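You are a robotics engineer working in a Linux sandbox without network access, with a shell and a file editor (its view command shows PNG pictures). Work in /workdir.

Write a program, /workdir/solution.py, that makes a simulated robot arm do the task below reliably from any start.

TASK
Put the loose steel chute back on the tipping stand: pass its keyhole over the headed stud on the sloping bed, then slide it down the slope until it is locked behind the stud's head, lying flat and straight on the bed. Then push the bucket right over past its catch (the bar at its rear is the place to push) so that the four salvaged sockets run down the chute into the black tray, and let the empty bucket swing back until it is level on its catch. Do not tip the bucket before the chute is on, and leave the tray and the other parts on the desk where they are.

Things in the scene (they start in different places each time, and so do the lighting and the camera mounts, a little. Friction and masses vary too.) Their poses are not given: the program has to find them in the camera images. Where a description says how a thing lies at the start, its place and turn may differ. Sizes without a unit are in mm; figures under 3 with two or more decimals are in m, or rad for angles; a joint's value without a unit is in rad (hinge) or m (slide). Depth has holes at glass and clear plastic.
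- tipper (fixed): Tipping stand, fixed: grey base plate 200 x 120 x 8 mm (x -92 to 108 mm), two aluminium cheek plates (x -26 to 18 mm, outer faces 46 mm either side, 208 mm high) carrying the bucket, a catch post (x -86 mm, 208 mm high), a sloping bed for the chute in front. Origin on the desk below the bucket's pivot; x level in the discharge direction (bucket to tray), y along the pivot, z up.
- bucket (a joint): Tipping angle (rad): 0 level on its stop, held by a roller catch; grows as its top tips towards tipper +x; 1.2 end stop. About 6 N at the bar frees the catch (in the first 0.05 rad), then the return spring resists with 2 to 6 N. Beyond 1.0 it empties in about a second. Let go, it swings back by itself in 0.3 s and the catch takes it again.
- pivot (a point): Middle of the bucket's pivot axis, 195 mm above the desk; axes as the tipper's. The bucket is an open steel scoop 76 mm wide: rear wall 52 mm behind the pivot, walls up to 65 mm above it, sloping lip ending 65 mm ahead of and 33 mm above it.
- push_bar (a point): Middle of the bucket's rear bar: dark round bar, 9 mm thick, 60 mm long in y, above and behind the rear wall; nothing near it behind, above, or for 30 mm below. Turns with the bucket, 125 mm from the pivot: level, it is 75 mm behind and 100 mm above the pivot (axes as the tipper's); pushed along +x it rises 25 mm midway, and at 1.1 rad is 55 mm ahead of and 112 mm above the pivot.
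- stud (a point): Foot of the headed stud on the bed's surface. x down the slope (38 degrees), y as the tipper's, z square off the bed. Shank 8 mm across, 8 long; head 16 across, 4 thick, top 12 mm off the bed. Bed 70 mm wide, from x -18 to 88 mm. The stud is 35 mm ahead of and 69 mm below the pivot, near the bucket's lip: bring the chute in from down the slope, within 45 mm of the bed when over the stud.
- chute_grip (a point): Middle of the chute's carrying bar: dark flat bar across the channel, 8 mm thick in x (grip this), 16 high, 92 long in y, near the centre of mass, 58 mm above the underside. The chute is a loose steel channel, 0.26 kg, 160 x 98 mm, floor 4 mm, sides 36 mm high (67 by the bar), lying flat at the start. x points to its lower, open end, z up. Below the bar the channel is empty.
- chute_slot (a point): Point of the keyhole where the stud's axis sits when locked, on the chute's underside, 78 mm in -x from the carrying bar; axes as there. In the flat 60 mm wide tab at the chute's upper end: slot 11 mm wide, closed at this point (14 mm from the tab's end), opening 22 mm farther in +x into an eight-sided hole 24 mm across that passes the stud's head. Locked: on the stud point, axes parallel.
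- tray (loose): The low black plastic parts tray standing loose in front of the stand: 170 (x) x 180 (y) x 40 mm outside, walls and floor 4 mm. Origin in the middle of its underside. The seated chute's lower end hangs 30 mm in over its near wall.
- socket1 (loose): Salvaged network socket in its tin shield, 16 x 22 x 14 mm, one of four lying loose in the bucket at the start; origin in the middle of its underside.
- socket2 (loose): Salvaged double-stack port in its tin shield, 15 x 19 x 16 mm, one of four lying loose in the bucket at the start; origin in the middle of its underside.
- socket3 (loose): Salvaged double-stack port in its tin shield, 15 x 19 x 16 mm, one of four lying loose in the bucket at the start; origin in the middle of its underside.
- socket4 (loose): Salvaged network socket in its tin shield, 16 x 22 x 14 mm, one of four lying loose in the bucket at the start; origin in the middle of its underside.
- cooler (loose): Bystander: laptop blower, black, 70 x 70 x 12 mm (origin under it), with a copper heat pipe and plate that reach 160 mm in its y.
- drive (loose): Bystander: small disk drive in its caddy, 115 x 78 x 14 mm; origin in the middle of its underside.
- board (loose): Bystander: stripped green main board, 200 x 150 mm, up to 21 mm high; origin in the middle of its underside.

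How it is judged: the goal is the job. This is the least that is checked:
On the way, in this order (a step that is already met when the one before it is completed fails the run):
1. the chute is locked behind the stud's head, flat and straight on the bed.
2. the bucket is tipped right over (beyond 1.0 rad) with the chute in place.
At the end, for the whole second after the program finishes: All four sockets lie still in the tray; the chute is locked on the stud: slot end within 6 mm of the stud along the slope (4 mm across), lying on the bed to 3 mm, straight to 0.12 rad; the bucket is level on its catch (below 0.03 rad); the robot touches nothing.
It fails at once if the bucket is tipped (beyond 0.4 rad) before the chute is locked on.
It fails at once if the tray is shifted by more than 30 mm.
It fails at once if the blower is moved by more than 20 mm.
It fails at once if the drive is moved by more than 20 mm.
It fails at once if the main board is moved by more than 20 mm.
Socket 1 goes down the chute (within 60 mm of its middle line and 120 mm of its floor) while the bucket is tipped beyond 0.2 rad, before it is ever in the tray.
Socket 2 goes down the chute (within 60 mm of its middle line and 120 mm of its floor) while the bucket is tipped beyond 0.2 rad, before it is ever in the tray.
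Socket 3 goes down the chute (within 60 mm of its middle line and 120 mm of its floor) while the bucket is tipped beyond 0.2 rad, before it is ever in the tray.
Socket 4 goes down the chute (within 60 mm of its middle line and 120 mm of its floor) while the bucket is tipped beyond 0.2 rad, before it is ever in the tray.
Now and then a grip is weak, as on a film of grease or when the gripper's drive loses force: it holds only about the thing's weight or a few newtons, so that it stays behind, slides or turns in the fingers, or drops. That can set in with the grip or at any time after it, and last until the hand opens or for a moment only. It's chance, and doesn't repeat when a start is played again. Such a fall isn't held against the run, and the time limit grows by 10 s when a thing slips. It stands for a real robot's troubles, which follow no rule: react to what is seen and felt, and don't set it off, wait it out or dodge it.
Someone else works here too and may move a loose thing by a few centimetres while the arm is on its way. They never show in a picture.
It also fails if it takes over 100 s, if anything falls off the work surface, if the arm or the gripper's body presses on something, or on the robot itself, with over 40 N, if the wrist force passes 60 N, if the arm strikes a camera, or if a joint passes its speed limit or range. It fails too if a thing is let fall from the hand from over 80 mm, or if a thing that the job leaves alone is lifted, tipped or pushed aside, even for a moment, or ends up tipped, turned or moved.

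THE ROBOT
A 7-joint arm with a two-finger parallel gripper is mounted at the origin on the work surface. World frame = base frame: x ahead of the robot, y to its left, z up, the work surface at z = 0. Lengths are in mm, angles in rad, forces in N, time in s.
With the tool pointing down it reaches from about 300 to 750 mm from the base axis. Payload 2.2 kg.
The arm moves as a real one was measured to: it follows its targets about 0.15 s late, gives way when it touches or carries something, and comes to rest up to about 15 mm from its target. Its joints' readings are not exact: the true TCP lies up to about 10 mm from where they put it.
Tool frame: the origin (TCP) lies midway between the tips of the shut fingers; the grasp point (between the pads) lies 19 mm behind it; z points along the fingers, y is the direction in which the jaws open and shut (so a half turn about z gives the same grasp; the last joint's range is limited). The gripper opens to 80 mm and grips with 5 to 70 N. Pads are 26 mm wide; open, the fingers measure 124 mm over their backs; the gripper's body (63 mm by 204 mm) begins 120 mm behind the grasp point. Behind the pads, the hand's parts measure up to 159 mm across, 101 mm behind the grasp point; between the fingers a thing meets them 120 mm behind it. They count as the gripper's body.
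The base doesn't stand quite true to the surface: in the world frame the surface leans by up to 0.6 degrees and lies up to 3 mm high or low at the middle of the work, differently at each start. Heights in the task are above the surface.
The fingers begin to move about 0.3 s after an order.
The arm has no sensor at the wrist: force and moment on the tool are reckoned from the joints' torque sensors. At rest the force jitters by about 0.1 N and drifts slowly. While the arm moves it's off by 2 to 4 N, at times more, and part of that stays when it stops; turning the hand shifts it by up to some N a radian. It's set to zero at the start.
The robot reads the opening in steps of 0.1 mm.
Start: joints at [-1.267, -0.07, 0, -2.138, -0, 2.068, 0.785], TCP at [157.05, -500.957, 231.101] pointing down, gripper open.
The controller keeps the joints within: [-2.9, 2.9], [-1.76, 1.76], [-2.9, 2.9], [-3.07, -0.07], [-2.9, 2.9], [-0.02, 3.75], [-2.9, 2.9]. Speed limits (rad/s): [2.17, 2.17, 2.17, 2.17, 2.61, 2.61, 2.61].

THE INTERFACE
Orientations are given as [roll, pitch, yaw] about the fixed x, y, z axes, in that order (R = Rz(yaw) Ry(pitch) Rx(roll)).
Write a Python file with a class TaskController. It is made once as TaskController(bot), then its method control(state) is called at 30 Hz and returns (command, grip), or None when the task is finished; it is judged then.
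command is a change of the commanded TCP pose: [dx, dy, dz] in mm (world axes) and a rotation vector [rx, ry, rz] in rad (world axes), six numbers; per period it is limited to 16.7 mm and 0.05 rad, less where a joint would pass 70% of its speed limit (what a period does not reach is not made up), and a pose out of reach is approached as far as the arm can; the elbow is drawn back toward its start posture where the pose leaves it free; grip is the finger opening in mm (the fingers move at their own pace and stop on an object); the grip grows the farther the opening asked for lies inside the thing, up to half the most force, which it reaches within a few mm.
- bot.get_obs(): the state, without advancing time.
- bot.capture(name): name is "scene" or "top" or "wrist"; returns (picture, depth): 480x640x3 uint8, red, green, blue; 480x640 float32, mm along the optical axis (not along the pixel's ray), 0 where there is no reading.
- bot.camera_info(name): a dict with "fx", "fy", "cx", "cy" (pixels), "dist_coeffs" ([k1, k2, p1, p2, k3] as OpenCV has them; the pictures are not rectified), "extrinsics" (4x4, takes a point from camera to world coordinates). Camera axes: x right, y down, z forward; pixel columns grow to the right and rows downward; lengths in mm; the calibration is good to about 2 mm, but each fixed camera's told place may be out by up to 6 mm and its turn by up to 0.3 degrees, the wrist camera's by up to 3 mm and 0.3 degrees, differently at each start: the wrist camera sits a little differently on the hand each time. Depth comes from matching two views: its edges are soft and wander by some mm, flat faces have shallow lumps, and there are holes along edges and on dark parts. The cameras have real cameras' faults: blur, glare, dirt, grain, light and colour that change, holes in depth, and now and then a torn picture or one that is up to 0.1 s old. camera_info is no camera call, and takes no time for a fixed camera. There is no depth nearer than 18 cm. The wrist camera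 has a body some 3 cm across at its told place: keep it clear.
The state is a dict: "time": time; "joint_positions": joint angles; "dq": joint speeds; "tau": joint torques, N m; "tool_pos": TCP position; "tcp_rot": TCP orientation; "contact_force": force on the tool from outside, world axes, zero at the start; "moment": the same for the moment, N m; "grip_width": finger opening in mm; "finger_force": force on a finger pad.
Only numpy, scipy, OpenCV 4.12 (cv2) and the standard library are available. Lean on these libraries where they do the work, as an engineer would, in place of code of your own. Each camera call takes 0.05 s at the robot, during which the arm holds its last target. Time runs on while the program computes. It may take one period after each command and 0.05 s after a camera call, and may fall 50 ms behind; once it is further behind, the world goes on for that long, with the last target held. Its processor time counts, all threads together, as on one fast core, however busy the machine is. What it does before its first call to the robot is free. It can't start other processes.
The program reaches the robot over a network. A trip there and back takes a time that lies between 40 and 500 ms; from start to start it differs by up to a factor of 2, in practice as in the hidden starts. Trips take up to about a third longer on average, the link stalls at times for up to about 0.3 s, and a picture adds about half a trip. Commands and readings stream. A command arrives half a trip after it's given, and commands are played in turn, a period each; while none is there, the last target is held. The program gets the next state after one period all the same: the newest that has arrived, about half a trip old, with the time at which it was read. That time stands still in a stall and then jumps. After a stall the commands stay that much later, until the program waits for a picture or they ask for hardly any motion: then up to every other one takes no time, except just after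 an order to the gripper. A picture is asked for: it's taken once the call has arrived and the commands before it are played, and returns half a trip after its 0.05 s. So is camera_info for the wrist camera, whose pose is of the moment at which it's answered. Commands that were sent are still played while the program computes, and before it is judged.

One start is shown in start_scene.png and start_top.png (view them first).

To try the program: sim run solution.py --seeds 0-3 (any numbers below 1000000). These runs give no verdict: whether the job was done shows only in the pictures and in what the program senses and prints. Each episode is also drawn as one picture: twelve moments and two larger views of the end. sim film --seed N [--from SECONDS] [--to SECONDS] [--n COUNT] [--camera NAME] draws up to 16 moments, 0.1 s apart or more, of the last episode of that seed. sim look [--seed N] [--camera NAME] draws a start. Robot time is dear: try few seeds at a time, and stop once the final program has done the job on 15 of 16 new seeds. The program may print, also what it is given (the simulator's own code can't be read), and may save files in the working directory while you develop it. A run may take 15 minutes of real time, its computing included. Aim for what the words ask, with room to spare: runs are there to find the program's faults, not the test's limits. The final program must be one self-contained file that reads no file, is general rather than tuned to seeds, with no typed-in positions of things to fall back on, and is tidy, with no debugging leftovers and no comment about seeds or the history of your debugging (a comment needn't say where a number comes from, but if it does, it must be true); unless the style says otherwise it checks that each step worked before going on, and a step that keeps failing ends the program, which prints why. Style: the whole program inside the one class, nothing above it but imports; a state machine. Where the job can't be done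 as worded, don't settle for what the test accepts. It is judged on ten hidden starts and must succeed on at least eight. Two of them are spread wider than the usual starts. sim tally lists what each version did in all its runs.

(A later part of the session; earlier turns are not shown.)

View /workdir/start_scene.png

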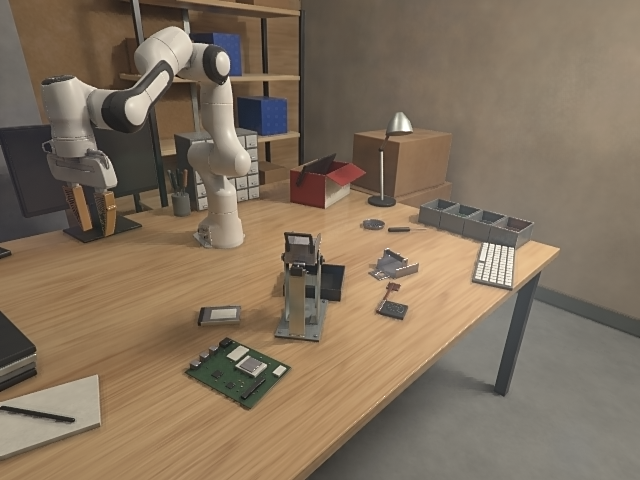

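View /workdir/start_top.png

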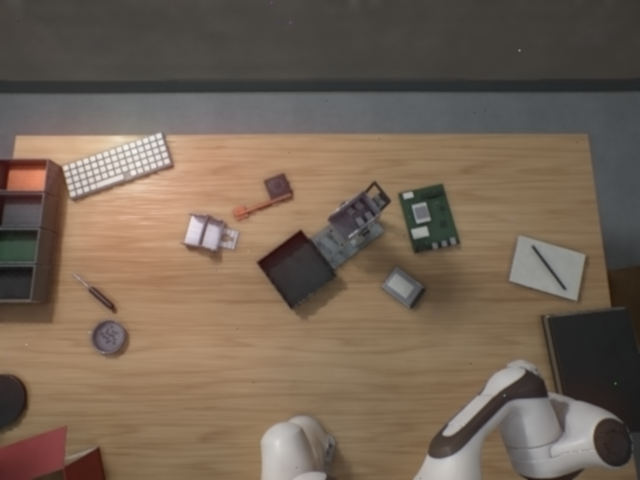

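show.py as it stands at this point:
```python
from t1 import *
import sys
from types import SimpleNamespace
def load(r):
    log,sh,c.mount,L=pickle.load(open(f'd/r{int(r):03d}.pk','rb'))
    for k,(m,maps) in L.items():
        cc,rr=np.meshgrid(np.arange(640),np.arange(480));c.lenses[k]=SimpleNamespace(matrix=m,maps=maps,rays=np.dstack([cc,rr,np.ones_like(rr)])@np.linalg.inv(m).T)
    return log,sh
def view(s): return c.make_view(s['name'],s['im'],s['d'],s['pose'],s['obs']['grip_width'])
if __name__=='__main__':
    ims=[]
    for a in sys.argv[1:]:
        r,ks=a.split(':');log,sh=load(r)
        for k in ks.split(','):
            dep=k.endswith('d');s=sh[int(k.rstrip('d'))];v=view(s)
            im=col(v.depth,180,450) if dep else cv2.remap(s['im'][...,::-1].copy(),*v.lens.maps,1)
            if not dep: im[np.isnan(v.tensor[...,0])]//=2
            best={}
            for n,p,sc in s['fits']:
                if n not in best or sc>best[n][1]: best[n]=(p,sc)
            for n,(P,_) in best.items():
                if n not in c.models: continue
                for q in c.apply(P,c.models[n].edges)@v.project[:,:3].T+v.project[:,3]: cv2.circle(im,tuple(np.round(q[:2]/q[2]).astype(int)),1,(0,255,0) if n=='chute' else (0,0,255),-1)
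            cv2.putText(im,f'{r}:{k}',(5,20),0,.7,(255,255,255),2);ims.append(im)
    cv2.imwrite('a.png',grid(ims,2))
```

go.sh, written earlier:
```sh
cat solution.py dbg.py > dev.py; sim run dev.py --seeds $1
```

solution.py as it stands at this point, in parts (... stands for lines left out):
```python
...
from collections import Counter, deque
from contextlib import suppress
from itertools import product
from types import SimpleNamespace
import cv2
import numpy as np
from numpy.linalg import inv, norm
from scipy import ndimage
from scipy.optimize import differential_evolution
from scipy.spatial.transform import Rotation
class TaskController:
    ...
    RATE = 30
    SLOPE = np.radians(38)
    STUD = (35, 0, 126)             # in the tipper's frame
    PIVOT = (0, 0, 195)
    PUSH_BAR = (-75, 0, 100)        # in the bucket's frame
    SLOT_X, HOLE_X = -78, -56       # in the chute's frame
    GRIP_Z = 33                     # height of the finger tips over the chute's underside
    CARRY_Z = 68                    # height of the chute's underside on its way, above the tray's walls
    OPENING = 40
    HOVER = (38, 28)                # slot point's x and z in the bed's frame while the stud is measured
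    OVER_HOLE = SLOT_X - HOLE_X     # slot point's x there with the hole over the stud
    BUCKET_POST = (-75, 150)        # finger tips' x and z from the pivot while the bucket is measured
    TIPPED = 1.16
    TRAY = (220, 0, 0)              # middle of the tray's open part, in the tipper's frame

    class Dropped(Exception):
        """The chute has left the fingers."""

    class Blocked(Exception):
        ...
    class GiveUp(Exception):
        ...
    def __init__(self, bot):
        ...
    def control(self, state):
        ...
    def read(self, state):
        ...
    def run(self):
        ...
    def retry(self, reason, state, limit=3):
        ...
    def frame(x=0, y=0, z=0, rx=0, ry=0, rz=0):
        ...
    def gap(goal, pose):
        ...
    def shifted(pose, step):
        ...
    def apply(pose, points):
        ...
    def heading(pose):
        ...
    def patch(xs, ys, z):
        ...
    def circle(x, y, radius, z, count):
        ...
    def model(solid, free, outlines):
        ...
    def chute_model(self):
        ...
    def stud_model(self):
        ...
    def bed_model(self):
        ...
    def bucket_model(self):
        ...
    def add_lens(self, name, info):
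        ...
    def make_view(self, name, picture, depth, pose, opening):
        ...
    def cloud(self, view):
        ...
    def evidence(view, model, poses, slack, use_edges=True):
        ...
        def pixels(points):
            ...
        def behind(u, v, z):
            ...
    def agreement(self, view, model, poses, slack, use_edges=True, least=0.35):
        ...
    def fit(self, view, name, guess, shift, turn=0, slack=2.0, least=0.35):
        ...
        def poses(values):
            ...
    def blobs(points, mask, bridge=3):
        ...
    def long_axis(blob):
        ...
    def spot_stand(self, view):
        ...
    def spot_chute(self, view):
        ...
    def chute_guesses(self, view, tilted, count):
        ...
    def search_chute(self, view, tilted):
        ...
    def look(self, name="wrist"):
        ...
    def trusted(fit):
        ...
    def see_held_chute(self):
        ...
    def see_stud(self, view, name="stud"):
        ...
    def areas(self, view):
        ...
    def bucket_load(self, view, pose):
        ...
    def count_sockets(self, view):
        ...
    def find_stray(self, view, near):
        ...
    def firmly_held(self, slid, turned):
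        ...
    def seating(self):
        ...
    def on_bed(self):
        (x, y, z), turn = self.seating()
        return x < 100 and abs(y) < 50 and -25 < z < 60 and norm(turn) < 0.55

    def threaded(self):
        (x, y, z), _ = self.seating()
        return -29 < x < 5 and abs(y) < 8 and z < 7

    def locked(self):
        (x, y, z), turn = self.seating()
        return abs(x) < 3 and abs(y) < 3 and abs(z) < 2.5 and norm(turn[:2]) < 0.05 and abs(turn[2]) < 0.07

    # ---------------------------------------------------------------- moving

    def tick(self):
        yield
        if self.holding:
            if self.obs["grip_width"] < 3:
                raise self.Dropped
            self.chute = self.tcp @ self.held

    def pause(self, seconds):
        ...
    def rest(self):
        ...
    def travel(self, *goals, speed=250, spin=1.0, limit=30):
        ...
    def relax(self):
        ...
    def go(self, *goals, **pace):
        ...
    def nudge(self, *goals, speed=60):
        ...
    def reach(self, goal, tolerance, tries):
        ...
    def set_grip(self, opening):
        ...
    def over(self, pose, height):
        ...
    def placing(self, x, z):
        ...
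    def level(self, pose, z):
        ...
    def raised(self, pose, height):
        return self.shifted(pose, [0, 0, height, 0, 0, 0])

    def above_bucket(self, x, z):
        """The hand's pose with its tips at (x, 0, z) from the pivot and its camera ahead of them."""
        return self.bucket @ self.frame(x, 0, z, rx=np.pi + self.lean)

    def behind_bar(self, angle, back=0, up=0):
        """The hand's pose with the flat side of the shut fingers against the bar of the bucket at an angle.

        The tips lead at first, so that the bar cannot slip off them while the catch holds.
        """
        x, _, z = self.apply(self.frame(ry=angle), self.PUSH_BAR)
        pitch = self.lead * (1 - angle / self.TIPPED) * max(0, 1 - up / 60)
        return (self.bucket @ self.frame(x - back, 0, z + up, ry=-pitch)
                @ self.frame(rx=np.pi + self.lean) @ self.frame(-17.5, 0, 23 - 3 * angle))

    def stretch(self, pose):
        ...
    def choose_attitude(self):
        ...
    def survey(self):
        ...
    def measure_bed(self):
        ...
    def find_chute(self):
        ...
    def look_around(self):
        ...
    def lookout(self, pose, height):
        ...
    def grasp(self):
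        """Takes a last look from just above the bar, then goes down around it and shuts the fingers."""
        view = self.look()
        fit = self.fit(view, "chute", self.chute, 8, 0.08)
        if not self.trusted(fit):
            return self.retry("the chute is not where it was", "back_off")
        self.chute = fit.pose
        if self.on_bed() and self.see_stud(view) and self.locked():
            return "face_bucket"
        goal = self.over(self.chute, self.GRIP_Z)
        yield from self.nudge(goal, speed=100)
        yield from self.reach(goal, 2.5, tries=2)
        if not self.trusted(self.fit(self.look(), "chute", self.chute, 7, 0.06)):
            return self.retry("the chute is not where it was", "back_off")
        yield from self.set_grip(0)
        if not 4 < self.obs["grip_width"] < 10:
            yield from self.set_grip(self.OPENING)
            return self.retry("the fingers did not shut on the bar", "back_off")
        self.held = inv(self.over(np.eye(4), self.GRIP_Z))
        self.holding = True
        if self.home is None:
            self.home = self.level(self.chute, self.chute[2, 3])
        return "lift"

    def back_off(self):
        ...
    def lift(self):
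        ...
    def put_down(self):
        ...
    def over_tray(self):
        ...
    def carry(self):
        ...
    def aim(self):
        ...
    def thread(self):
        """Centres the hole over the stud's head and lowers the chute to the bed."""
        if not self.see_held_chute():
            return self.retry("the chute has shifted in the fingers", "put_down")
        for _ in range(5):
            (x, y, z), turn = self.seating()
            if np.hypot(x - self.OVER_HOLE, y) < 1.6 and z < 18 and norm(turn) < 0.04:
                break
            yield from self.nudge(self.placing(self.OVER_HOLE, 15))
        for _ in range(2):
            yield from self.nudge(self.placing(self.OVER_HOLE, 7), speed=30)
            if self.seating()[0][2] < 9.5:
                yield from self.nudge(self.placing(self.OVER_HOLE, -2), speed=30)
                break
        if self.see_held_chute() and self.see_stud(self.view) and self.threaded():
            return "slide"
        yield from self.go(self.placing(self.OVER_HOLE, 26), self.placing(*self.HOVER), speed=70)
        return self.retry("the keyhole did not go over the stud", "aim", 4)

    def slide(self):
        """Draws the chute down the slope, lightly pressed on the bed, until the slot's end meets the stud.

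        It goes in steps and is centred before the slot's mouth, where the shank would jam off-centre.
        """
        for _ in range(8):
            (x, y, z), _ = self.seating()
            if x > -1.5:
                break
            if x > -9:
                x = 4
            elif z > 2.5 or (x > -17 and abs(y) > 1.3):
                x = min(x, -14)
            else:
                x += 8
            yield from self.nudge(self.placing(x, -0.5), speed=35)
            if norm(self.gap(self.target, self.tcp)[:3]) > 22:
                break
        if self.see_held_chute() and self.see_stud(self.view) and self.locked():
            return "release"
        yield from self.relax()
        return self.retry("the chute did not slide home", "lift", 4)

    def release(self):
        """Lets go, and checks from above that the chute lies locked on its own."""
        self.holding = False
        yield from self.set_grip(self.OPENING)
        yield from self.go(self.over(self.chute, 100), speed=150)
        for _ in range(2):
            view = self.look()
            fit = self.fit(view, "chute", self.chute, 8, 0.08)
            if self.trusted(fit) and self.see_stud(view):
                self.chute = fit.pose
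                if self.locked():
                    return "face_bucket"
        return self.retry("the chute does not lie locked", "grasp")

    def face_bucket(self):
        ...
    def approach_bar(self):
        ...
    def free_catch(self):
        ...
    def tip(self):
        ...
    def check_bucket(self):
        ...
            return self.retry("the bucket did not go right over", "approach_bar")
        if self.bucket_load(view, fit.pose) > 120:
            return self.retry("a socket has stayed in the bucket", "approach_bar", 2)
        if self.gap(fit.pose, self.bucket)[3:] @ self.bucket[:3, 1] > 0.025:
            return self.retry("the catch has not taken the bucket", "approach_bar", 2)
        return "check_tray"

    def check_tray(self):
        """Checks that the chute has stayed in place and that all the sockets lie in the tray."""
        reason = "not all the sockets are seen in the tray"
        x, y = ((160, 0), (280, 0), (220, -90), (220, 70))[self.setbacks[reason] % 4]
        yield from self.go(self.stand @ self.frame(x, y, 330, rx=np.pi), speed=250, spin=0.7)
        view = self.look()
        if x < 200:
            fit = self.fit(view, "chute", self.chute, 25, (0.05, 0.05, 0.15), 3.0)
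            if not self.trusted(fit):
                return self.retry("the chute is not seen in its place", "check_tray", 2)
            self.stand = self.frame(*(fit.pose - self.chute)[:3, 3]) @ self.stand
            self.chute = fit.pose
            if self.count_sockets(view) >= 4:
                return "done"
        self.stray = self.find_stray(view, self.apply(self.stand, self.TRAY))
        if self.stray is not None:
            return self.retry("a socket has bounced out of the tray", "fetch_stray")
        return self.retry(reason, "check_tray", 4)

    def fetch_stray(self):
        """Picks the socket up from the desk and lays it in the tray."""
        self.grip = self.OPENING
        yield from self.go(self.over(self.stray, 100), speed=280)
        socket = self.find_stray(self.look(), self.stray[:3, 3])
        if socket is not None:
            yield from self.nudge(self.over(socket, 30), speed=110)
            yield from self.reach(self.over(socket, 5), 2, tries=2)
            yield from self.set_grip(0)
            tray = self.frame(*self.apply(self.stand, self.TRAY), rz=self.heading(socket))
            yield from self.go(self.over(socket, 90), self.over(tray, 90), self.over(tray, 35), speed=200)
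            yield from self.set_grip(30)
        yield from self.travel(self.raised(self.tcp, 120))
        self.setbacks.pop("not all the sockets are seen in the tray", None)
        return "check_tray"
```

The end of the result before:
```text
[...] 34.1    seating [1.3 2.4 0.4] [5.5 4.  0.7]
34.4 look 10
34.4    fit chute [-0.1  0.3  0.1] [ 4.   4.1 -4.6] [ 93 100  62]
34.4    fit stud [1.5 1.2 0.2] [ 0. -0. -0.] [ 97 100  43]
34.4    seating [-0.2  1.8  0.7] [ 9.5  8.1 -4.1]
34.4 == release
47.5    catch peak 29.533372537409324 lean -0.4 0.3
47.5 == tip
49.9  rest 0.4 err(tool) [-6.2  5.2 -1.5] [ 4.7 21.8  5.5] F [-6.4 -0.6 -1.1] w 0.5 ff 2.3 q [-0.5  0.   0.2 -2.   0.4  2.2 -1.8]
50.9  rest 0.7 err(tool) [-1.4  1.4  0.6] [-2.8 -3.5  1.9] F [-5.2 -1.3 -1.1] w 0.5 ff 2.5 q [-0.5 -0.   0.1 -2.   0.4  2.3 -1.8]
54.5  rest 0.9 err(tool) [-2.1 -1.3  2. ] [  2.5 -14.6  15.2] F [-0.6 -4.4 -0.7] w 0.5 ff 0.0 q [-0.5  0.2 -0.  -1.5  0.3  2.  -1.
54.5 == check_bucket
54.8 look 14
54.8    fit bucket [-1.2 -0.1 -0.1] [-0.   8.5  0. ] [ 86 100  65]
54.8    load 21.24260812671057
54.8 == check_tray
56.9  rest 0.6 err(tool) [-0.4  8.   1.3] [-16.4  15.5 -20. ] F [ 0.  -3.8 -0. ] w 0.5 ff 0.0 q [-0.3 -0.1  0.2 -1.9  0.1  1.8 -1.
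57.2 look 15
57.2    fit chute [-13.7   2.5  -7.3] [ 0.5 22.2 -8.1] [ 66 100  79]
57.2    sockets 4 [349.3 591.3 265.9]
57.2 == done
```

```bash
cd /workdir; python3 - <<'E'
s=open('solution.py').read()
def cut(a,b,new):
    global s
    i=s.index(a);j=s.index(b,i) if b else len(s);s=s[:i]+new+s[j:]
def rep(a,b):
    global s
    assert a in s,a
    s=s.replace(a,b)
cut('    def slide(','    def release(','''    def slide(self):
        """Draws the chute down the slope until the slot's end meets the stud.

        The tab floats midway between the bed and the stud's head, as it would stick on either. It goes
        in steps and is centred before the slot's mouth, where the shank would jam off-centre.
        """
        centrings = 0
        for _ in range(9):
            (x, y, z), _ = self.seating()
            if x > -1.5:
                break
            askew = (-17 < x < -8 and abs(y) > 1.4) or (x < -8 and z > 3.5)
            centrings = centrings + 1 if askew and centrings < 2 else 0
            goal = min(x, -13) if centrings else x + 8 if x < -8 else 1.5
            yield from self.nudge(self.placing(goal, self.FLOAT_Z), speed=35)
            if norm(self.gap(self.target, self.tcp)[:3]) > 22:
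                break
        if self.see_held_chute() and self.see_stud(self.view) and self.locked(lift=4.5):
            return "release"
        yield from self.relax()
        return self.retry("the chute did not slide home", "lift", 4)

''')
rep("def locked(self):","def locked(self, lift=2.5):")
rep("abs(z) < 2.5 and norm(turn[:2]) < 0.05","abs(z) < lift and norm(turn[:2]) < 0.06")
rep("self.OVER_HOLE, -2)","self.OVER_HOLE, 0.5)")
rep("    BUCKET_POST =","    FLOAT_Z = 1.7                   # its z there while it slides\n    BUCKET_POST =")
rep('4 < self.obs["grip_width"] < 10','3 < self.obs["grip_width"] < 10')
rep('self.obs["grip_width"] < 3:','self.obs["grip_width"] < 2.3:')
open('solution.py','w').write(s)
E
cat solution.py dbg.py inj_stray.py > ex.py; sim run ex.py --seeds 8-9; for r in 16 17; do sed -n '/== slide/,/== release/p;/catch peak/,$p' d/r0$r.txt | cut -c1-120; done
```

```text
seed 8: ran (59.56 s, 1.2 s of it while the program computed)
  peaks (forces smoothed over 0.04 s; joint_speed as a share of its limit): {'wrist_N': 30.11, 'joint_speed': 0.6}; upsets: ['chute was moved 16 mm at 8.6 s']
  printed:
    51.0 s: not all the sockets are seen in the tray; going to 'check_tray'.
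    52.7 s: not all the sockets are seen in the tray; going to 'check_tray'.
    54.4 s: not all the sockets are seen in the tray; going to 'check_tray'.
    56.3 s: not all the sockets are seen in the tray; going to 'check_tray'.
    Stopped in state 'check_tray': not all the sockets are seen in the tray, 5 times.
    /workdir/d/r017 end 57.8
seed 9: ran (51.67 s, 0.9 s of it while the program computed)
  peaks (forces smoothed over 0.04 s; joint_speed as a share of its limit): {'wrist_N': 28.75, 'joint_speed': 0.68}; upsets: ['chute was moved 22 mm at 7.9 s']
  printed:
    no free socket
    Done: the chute is locked on, the bucket is empty and level.
    /workdir/d/r016 end 49.8
seed 8 drawn, picture: /workdir/pics/film_31_8.png
seed 9 drawn, picture: /workdir/pics/film_31_9.png
2 run
25.1 == slide
26.0  rest 0.4 err(tool) [1.7 3.5 1.6] [  6.7   0.4 -16.8] F [-2.  -4.7  0.7] w 5.8 ff 35.0 q [ 0.1  0.1 -0.1 -2.4 -1.2 
26.0    seating [-15.8  -3.1  -0.4] [-0.4 -6.7 16.8]
26.5  rest 0.3 err(tool) [ 1.9 -0.1  1.5] [ 2.4  2.5 -5.3] F [-1.  -5.   1.6] w 5.8 ff 35.0 q [ 0.1  0.1 -0.1 -2.4 -1.2 
26.5    seating [-15.6  -2.4  -0. ] [-2.5 -2.4  5.3]
27.1  rest 0.4 err(tool) [ 1.6 -0.8  1.6] [2.2 2.4 2. ] F [-1.2 -4.8  0.2] w 5.8 ff 35.0 q [ 0.1  0.1 -0.1 -2.4 -1.2  2.
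27.1    seating [-14.7  -1.5  -0.1] [-2.4 -2.2 -2. ]
28.0  rest 0.4 err(tool) [ 0.6 -2.3  1. ] [5.8 3.1 1. ] F [-0.5 -4.7  2.2] w 5.8 ff 35.0 q [ 0.1  0.1 -0.  -2.4 -1.2  2.
28.0    seating [-4.2 -0.6  0.2] [-3.1 -5.8 -1. ]
28.6  rest 0.3 err(tool) [1.1 0.9 0.2] [3.2 6.8 1.9] F [-0.6 -4.2  1.8] w 5.8 ff 35.0 q [ 0.1  0.1 -0.  -2.4 -1.2  2.6  
28.6    seating [ 0.7 -1.1  1.2] [-6.7 -3.3 -1.9]
28.9 look 9
28.9    fit chute [-0.1 -0.1  0.1] [-0.9  4.3  1.1] [94 95 65]
28.9    fit stud [ 0.8  0.5 -0.2] [ 0. -0. -0.] [ 97 100  47]
28.9    seating [-0.1 -1.8  1.8] [-7.7  1.1 -1. ]
28.9 == release
40.8    catch peak 27.183013883926744 lean -0.5 0.24999999999999997
40.8 == tip
43.4  rest 0.4 err(tool) [-7.9  2.  -1.5] [22.2 12.9 26.6] F [-2.5 -0.8  1. ] w 0.5 ff 2.2 q [-0.5  0.   0.2 -2.   0.5  
44.2  rest 0.4 err(tool) [-0.7  0.1  1.3] [ 0.4 -1.4  1.4] F [-3.7 -0.8  2.9] w 0.5 ff 2.6 q [-0.4  0.   0.1 -2.   0.5  
47.5  rest 0.7 err(tool) [-0.6  1.4  2.5] [-12.8  -8.4  18.1] F [ 2.1 -2.7 -0. ] w 0.5 ff 0.0 q [-0.4  0.3  0.  -1.5  0.
47.5 == check_bucket
47.8 look 12
47.8    fit bucket [-0.6  0.3 -0.4] [-0.   1.1 -0. ] [ 81 100  75]
47.8    load 56.83047046495078
47.8 == check_tray
49.8  rest 0.5 err(tool) [-1.   7.6  1.7] [-19.5  13.2 -19.9] F [ 2.5 -3.4  0. ] w 0.5 ff 0.0 q [-0.2 -0.1  0.2 -1.9  0.
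50.1 look 13
50.1    fit chute [-9.4  5.6 -7.7] [ 18.3  12.4 -16.8] [ 72 100  50]
50.1    sockets 4 [527.1 212.3 274.6]
50.1 == done
27.1 == slide
27.9  rest 0.3 err(tool) [2.8 5.2 1.8] [-1.7  2.2  1.9] F [ 6.2 -0.4 -0.4] w 5.8 ff 35.0 q [ 0.1 -0.1  0.1 -2.6 -1.2  2.
27.9    seating [-19.4  -2.7   0.1] [-2.3  1.7 -1.9]
28.8  rest 0.4 err(tool) [ 0.4 -1.8  1.3] [4.1 0.8 0.4] F [ 6.4 -0.7  0.8] w 5.8 ff 35.0 q [ 0.1 -0.1  0.1 -2.6 -1.2  2.
28.8    seating [-9.5 -0.4  0. ] [-0.8 -4.1 -0.3]
29.6  rest 0.4 err(tool) [ 1.1 -1.6 -0.3] [5.7 5.8 0.3] F [ 5.8 -0.7  1.9] w 5.8 ff 35.0 q [ 0.2 -0.1  0.1 -2.6 -1.2  2.
29.6    seating [ 0.2 -1.3  1.5] [-5.8 -5.8 -0.2]
29.8 look 9
29.8    fit chute [ 0.2 -0.3  0.2] [-7.7  0.1 -2.9] [92 95 62]
29.8    fit stud [ 0.7  0.2 -0.2] [0. 0. 0.] [ 98 100  49]
29.8    seating [-0.3 -1.6  1.9] [-13.5  -5.6  -3.1]
29.8 == release
42.2    catch peak 28.46864328709097 lean -0.1 0.3
42.2 == tip
44.6  rest 0.5 err(tool) [-6.   0.4 -2.9] [ 10.8  21.9 -20. ] F [-0.7  8.9 -0.2] w 0.5 ff 2.3 q [-0.2 -0.1  0.1 -2.   0.
45.3  rest 0.5 err(tool) [0.2 0.2 0.2] [ 2.3 -2.7 -1.5] F [-1.5  7.5 -0.9] w 0.5 ff 2.5 q [-0.2 -0.1  0.1 -2.   0.   2. 
48.5  rest 0.6 err(tool) [-3.5 -1.6  2.2] [  3.8 -17.4  15.6] F [4.4 7.  1.5] w 0.5 ff 0.0 q [-0.2  0.2 -0.  -1.5  0.   
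48.5 == check_bucket
48.8 look 12
48.8    fit bucket [-0.8 -0.2 -0. ] [-0.   6.7 -0. ] [ 84 100  64]
48.8    load 0.0
48.8 == check_tray
50.8  rest 0.5 err(tool) [-0.1 -4.6 -0.2] [ 30.   13.  -24.1] F [ 3.   7.6 -0.7] w 0.5 ff 0.0 q [-0.1 -0.3  0.1 -2.1  0.
51.0 look 13
51.0    fit chute [-13.2   3.   -8.3] [ 23.2  19.7 -10.3] [ 71 100  67]
51.0    sockets 3 [351.3 189.9 307.3]
51.0 RETRY not all the sockets are seen in the tray
52.5  rest 0.5 err(tool) [-2.8 -1.9 -0.6] [ 15.3  -2.5 -22.4] F [3.  7.7 0.3] w 0.5 ff 0.0 q [ 0.1 -0.5  0.2 -2.3  0.1  
52.7 look 14
52.7 RETRY not all the sockets are seen in the tray
54.2  rest 0.6 err(tool) [1.7 3.8 3.4] [-16.2  13.9 -18.9] F [3.7 5.6 0.1] w 0.5 ff 0.0 q [ 0.1 -0.1  0.1 -2.   0.   1.8
54.4 look 15
54.4 RETRY not all the sockets are seen in the tray
56.0  rest 0.4 err(tool) [ 2.7  4.7 -0.4] [-6.8 15.  16.4] F [ 3.2  8.1 -0.2] w 0.5 ff 0.0 q [ 0.1 -0.6 -0.  -2.3  0.   
56.3 look 16
56.3 RETRY not all the sockets are seen in the tray
57.8  rest 0.8 err(tool) [1.2 2.6 3.6] [-1.9  4.5 14.9] F [2.8 6.5 0.7] w 0.5 ff 0.0 q [ 0.1 -0.3 -0.  -2.1  0.   1.8 -1
58.0 look 17
58.0    fit chute [ 0.5  0.  -0.1] [-3.3  2.2  4.9] [ 69 100  71]
58.0    sockets 3 [302.2 222.6 282.2]
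58.0 RETRY not all the sockets are seen in the tray
```

```bash
cd /workdir; python3 show.py 17:13,14,15,16 16:13
```

View /workdir/a.png

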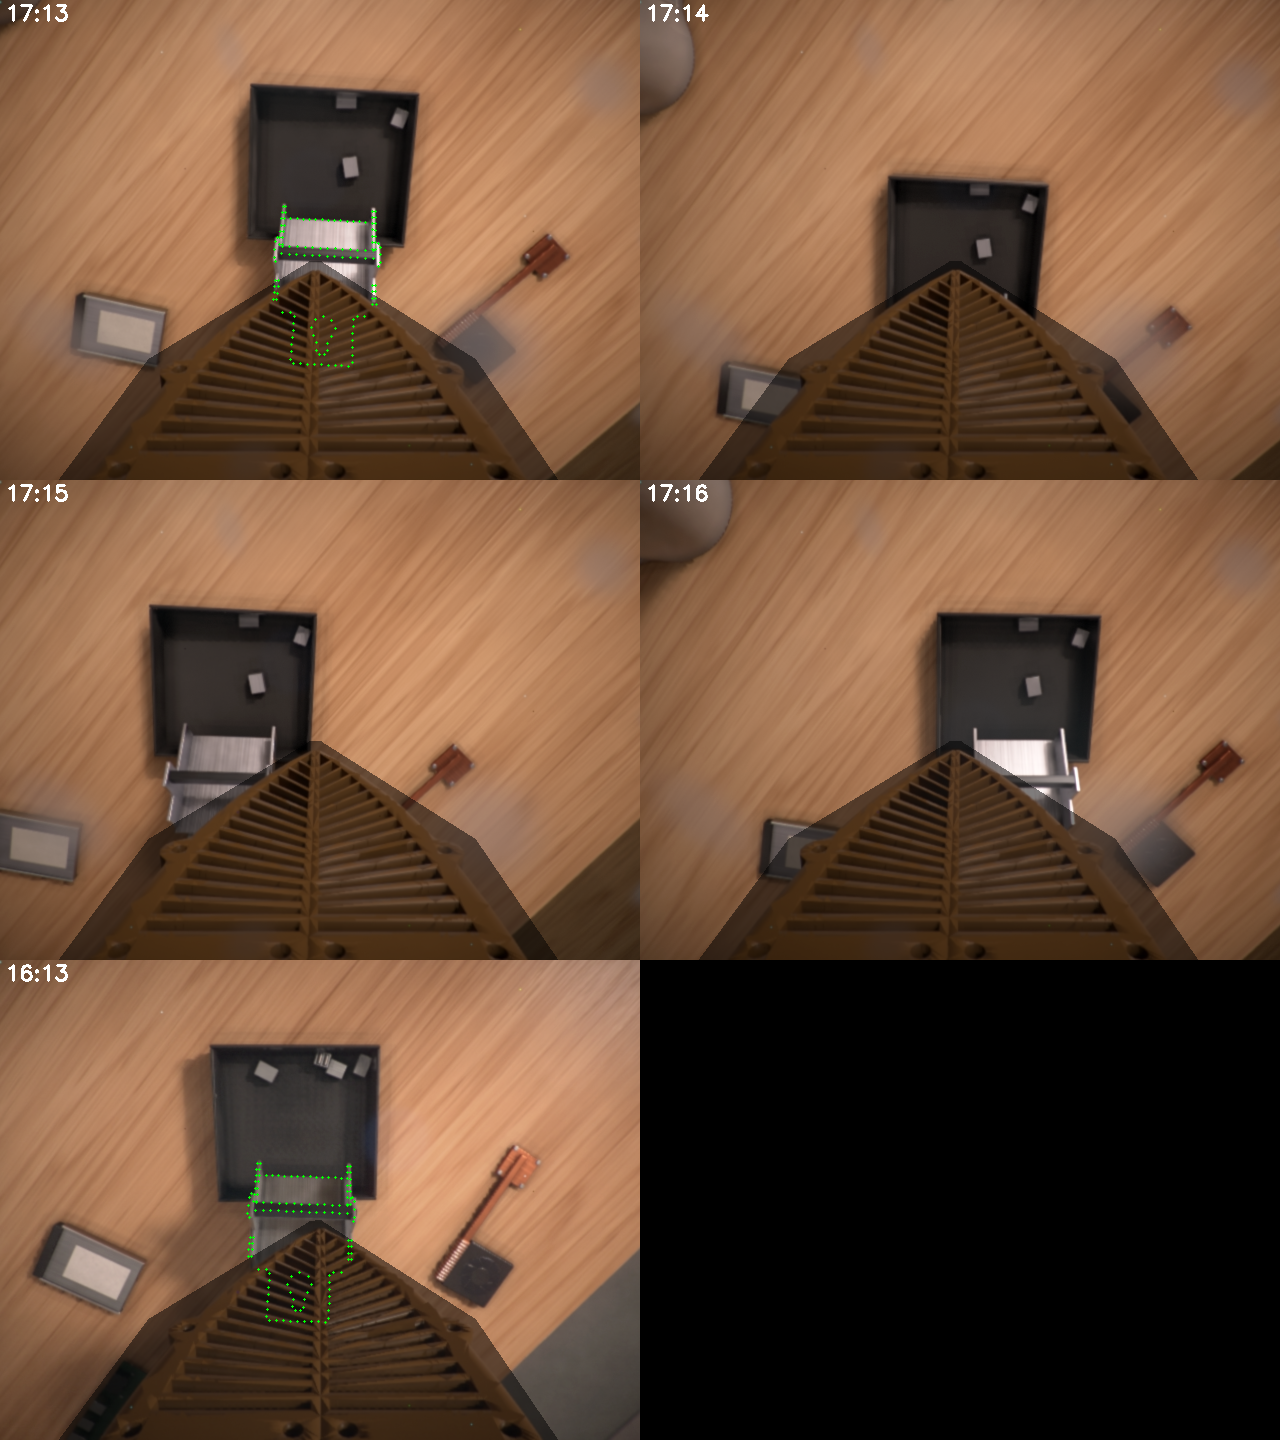

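```bash
cd /workdir; sim film --seed 8 --from 42.9 --to 44.4 --n 16 --camera wrist; sim film --seed 8 --from 55 --to 57.5 --n 2 --camera top;sim film --seed 8 --from 48.5 --to 50.1 --n 9 --camera wrist
```

View /workdir/pics/part_7_8.png

View /workdir/pics/part_9_8.png

```text
picture: /workdir/pics/part_7_8.png
picture: /workdir/pics/part_8_8.png
picture: /workdir/pics/part_9_8.png
```

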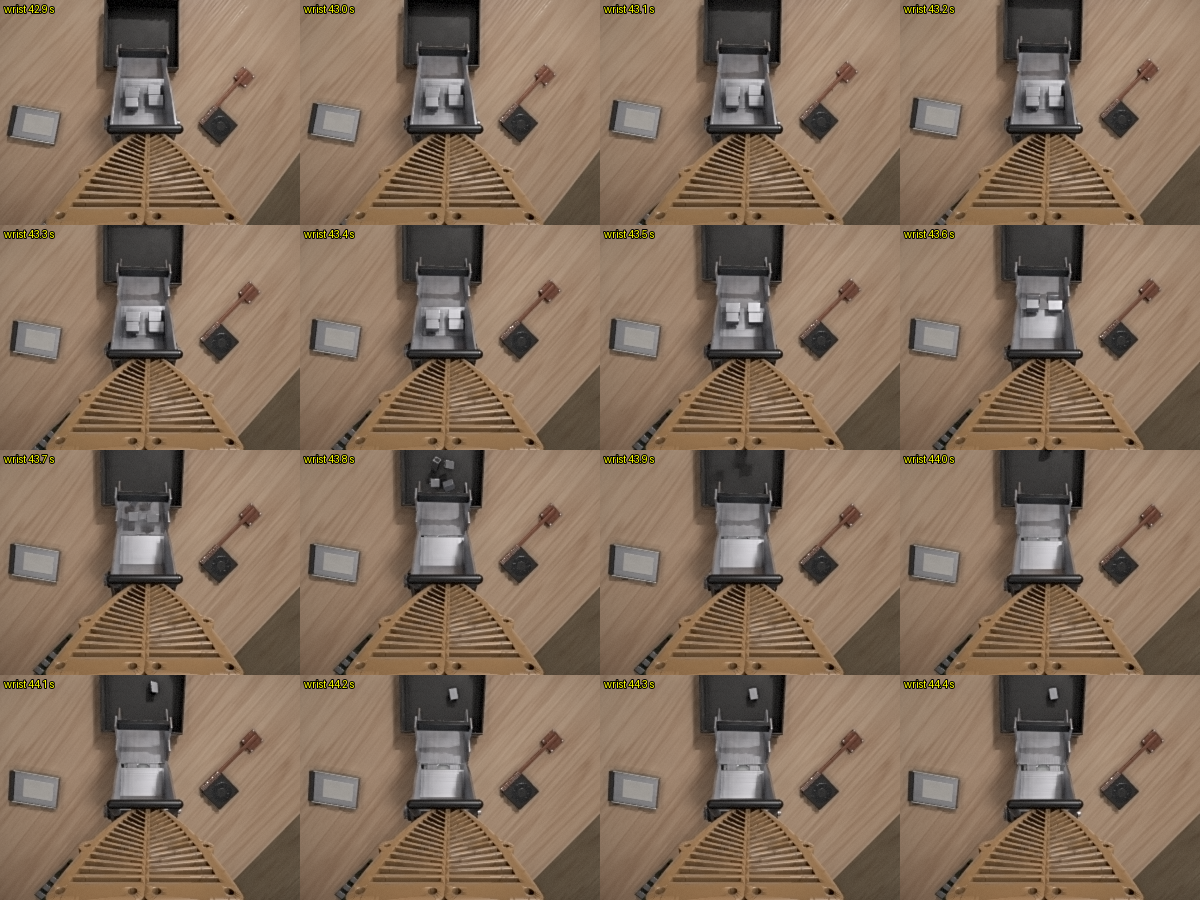

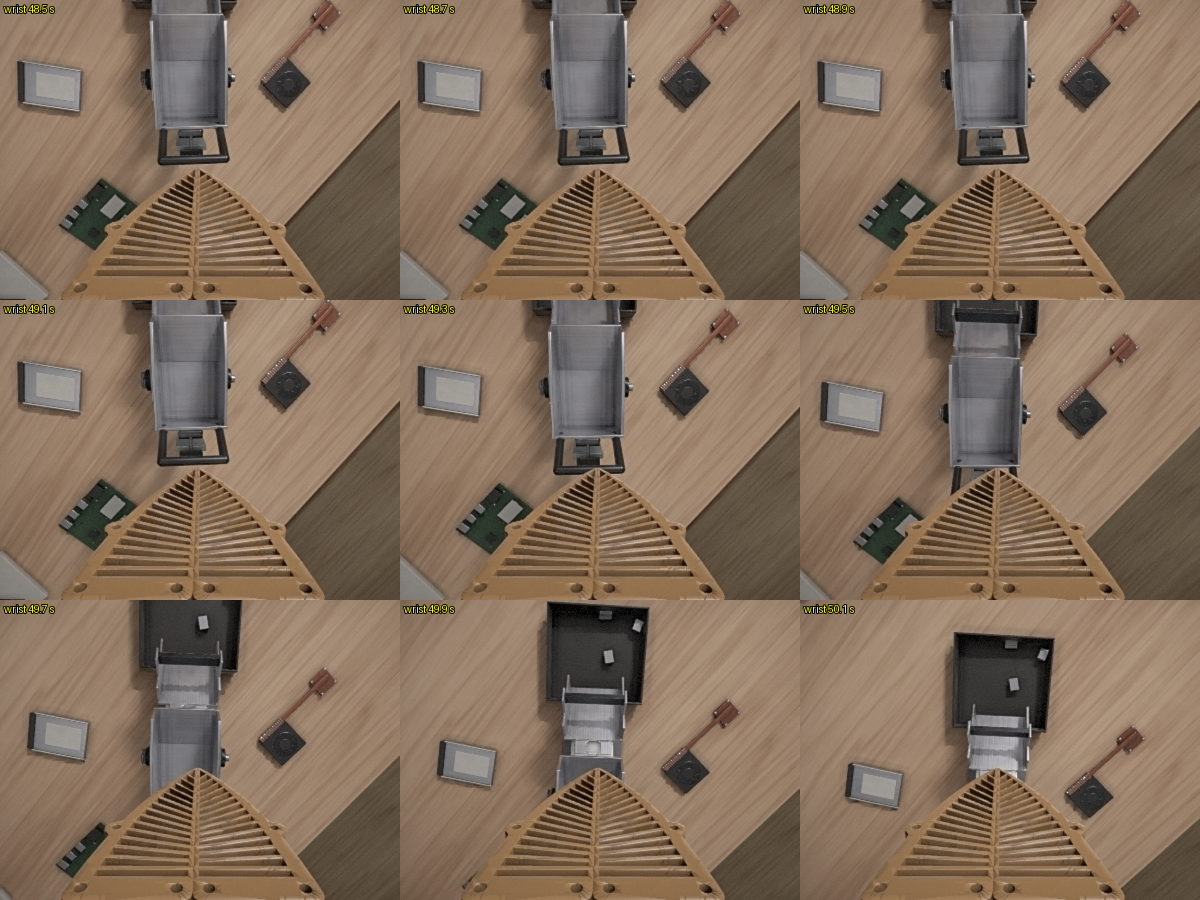

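```bash
cd /workdir; sim film --seed 8 --from 43.8 --to 44.7 --n 4 --camera top
```

View /workdir/pics/part_10_8.png

View /workdir/pics/part_8_8.png

```text
picture: /workdir/pics/part_10_8.png
```

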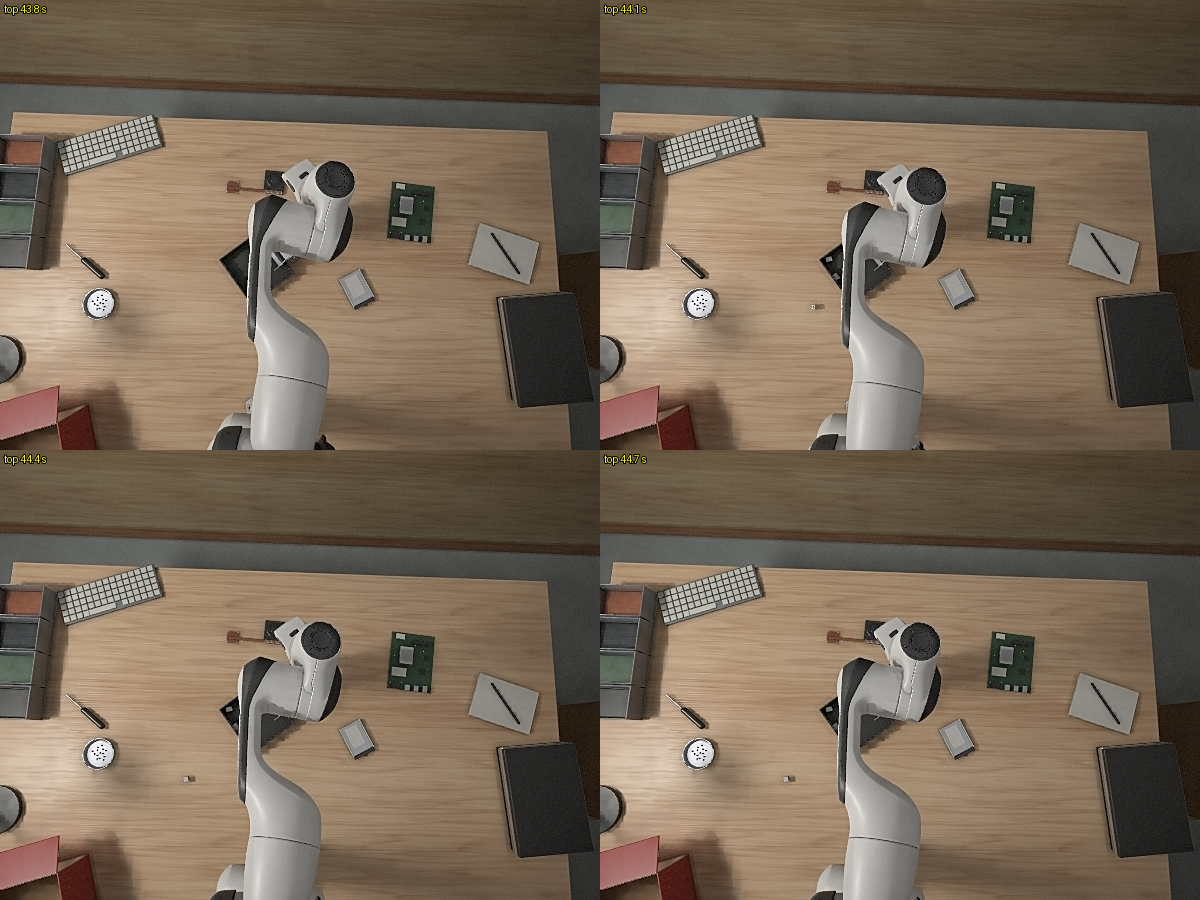

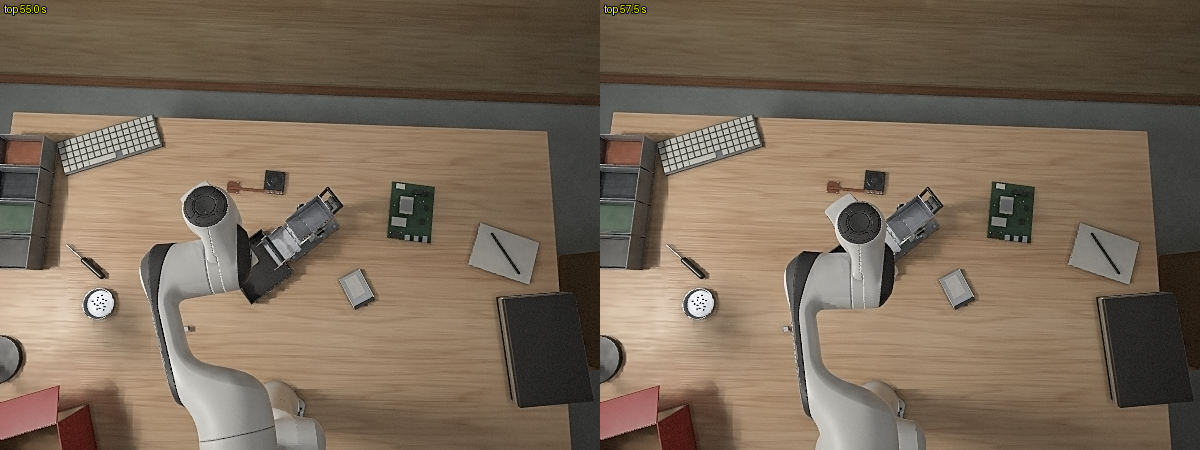

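```bash
cd /workdir; python3 - <<'E'
s=open('solution.py').read()
def cut(a,b,new):
    global s
    i=s.index(a);j=s.index(b,i) if b else len(s);s=s[:i]+new+s[j:]
cut('    def check_tray(','    def fetch_stray(','''    def check_tray(self):
        """Checks that the chute has stayed in place and that all the sockets lie in the tray."""
        yield from self.go(self.above_desk(160, 0), speed=280, spin=0.7)
        view = self.look()
        fit = self.fit(view, "chute", self.chute, 25, (0.05, 0.05, 0.15), 3.0)
        if not self.trusted(fit):
            return self.retry("the chute is not seen in its place", "check_tray", 2)
        self.stand = self.frame(*(fit.pose - self.chute)[:3, 3]) @ self.stand
        self.chute = fit.pose
        if self.count_sockets(view) >= 4:
            return "done"
        return self.retry("not all the sockets are seen in the tray", "seek_stray")

    def seek_stray(self):
        """Searches the desk around and beyond the tray for a socket that has bounced out."""
        for place in ((160, 0), (380, 0), (520, 0), (280, 40), (40, 0)):
            if place != (160, 0):
                yield from self.go(self.above_desk(*place), speed=280, spin=0.7)
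            self.stray = self.find_stray(self.look(), self.apply(self.stand, self.TRAY))
            if self.stray is not None:
                return "fetch_stray"
        return self.retry("a socket is seen neither in the tray nor on the desk", "check_tray", 1)

''')
s=s.replace('''        self.setbacks.pop("not all the sockets are seen in the tray", None)
''','')
s=s.replace('''    def behind_bar(''','''    def above_desk(self, x, y):
        """The hand's pose for looking down at the desk ahead of (x, y) of the tipper's frame."""
        pose = self.stand @ self.frame(x, y, 335, rx=np.pi)
        pose[:2, 3] *= max(1, 370 / norm(pose[:2, 3]))
        return pose

    def behind_bar(''')
s=s.replace("        yield from self.go(self.over(self.stray, 100), speed=280)\n","        yield from self.go(self.over(self.stray, 335), self.over(self.stray, 100), speed=280, spin=0.8)\n")
s=s.replace("""        yield from self.travel(self.raised(self.tcp, 120))
""","""        yield from self.travel(self.raised(self.tcp, 200))
""")
open('solution.py','w').write(s)
E
sh go.sh 8-8;  sed -n '/catch peak/,$p' d/r018.txt | cut -c1-170
```

```text
seed 8: ran (53.18 s, 0.88 s of it while the program computed)
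  peaks (forces smoothed over 0.04 s; joint_speed as a share of its limit): {'wrist_N': 31.94, 'joint_speed': 0.57}; upsets: ['chute was moved 16 mm at 8.5 s']
  printed:
    Done: the chute is locked on, the bucket is empty and level.
    /workdir/d/r018 end 51.5
seed 8 drawn, picture: /workdir/pics/film_32_8.png
1 run
43.0    catch peak 31.076249067685303 lean -0.1 0.3
43.0 == tip
45.4  rest 0.3 err(tool) [-6.   0.3 -2.8] [ 11.9  21.8 -19.8] F [-1.2  6.4 -1.2] w 0.5 ff 2.3 q [-0.2 -0.1  0.1 -2.   0.1  2.  -1.6]
46.1  rest 0.5 err(tool) [0.1 0.2 0.2] [ 1.9 -3.  -1.4] F [-2.1  7.7 -0.9] w 0.5 ff 2.5 q [-0.2 -0.1  0.1 -2.   0.   2.  -1.6]
49.3  rest 0.6 err(tool) [-3.6 -1.6  2.3] [  3.9 -17.5  15.6] F [4.2 6.1 1.1] w 0.5 ff 0.0 q [-0.2  0.2 -0.  -1.6  0.   1.8 -1.7]
49.3 == check_bucket
49.6 look 12
49.6    fit bucket [ 0.1 -0.3 -0.1] [-0.  -6.3  0. ] [ 86 100  64]
49.6    load 0.0
49.6 == check_tray
51.5  rest 0.5 err(tool) [ 0.  -2.5 -0.2] [ 20.7  12.2 -23.4] F [ 3.5  7.5 -0.1] w 0.5 ff 0.0 q [-0.1 -0.3  0.1 -2.1  0.   1.8 -1.4]
51.7 look 13
51.7    fit chute [-13.3   4.   -8.8] [27.7 15.6 -9.2] [ 69 100  70]
51.7    sockets 4 [273.  238.7 237.3 273.9]
51.7 == done
```

```bash
cd /workdir; cat > inj.py <<'E'
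_C=TaskController
class TaskController(_C):
    did=False;n=0;k=0
    def control(s,st):
        r=super().control(st)
        if r is None: return r
        if s.k<len(DROPS):
            state,delay,w=DROPS[s.k]
            if s.n or s.machine.gi_yieldfrom is not None and s.state==state: s.n+=1
            if s.n==delay: s.p('INJECT')
            if delay<=s.n<delay+9: return r[0],w
            if s.n>=delay+9: s.k+=1;s.n=0
        return r
    def check_tray(s):
        r=yield from super().check_tray()
        if r=='done' and PLANT and not s.did:
            s.did=True;P=s.cloud(s.view);l,n=ndimage.label(s.lumps[0]);L=[P[l==i+1] for i in range(n) if 180<s.lumps[1][i]<380]
            b=min(L,key=lambda b:norm(np.nanmean(b,0)-s.apply(s.stand,(205,0,0))));m,sd,a=cv2.minAreaRect(b[:,:2].astype('f4'))
            a=np.radians(a);a+=np.round((s.heading(s.stand)-a)/(np.pi/2))*np.pi/2
            T=s.frame(*m,np.median(b[:,2])-14,rz=a);s.grip=30
            yield from s.go(s.over(T,300),s.over(T,60));yield from s.reach(s.over(T,30),1.5,3);yield from s.reach(s.over(T,5),2,2);yield from s.set_grip(0)
            U=s.stand@s.frame(480,20,rz=.5);yield from s.go(s.over(T,90),s.over(U,90),s.over(U,22));yield from s.set_grip(30);yield from s.go(s.over(U,300));s.grip=0
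            s.p('PLANTED');return 'check_tray'
        return r
E
inj(){ (cat solution.py dbg.py; echo "DROPS=$2;PLANT=$3"; cat inj.py) > ex$1.py; sim run ex$1.py --seeds $1-$1; }
inj 10 "[]" 1; inj 11 "[('carry',45,16)]" 0; inj 12 "[('aim',1,16)]" 0
```

```text
seed 10: ran (76.01 s, 1.24 s of it while the program computed)
  peaks (forces smoothed over 0.04 s; joint_speed as a share of its limit): {'wrist_N': 28.61, 'joint_speed': 0.54}
  printed:
    27.2 s: the keyhole did not go over the stud; going to 'aim'.
    Done: the chute is locked on, the bucket is empty and level.
    /workdir/d/r019 end 74.2
seed 10 drawn, picture: /workdir/pics/film_33_10.png
1 run
seed 11: ran (67.86 s, 2.04 s of it while the program computed)
  peaks (forces smoothed over 0.04 s; joint_speed as a share of its limit): {'wrist_N': 40.66, 'joint_speed': 0.56}
  printed:
    16.9 s: the chute slipped out of the fingers; going to 'back_off'.
    55.3 s: the catch did not let go; going to 'free_catch'.
    Done: the chute is locked on, the bucket is empty and level.
    /workdir/d/r020 end 66.0
seed 11 drawn, picture: /workdir/pics/film_34_11.png
1 run
seed 12: ran (84.13 s, 1.77 s of it while the program computed)
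  peaks (forces smoothed over 0.04 s; joint_speed as a share of its limit): {'wrist_N': 33.84, 'joint_speed': 0.51}
  printed:
    22.6 s: the hand ran into something; going to 'lift'.
    24.3 s: the chute has shifted in the fingers; going to 'put_down'.
    52.2 s: the keyhole did not go over the stud; going to 'aim'.
    Done: the chute is locked on, the bucket is empty and level.
    /workdir/d/r021 end 82.3
seed 12 drawn, picture: /workdir/pics/film_35_12.png
1 run
```

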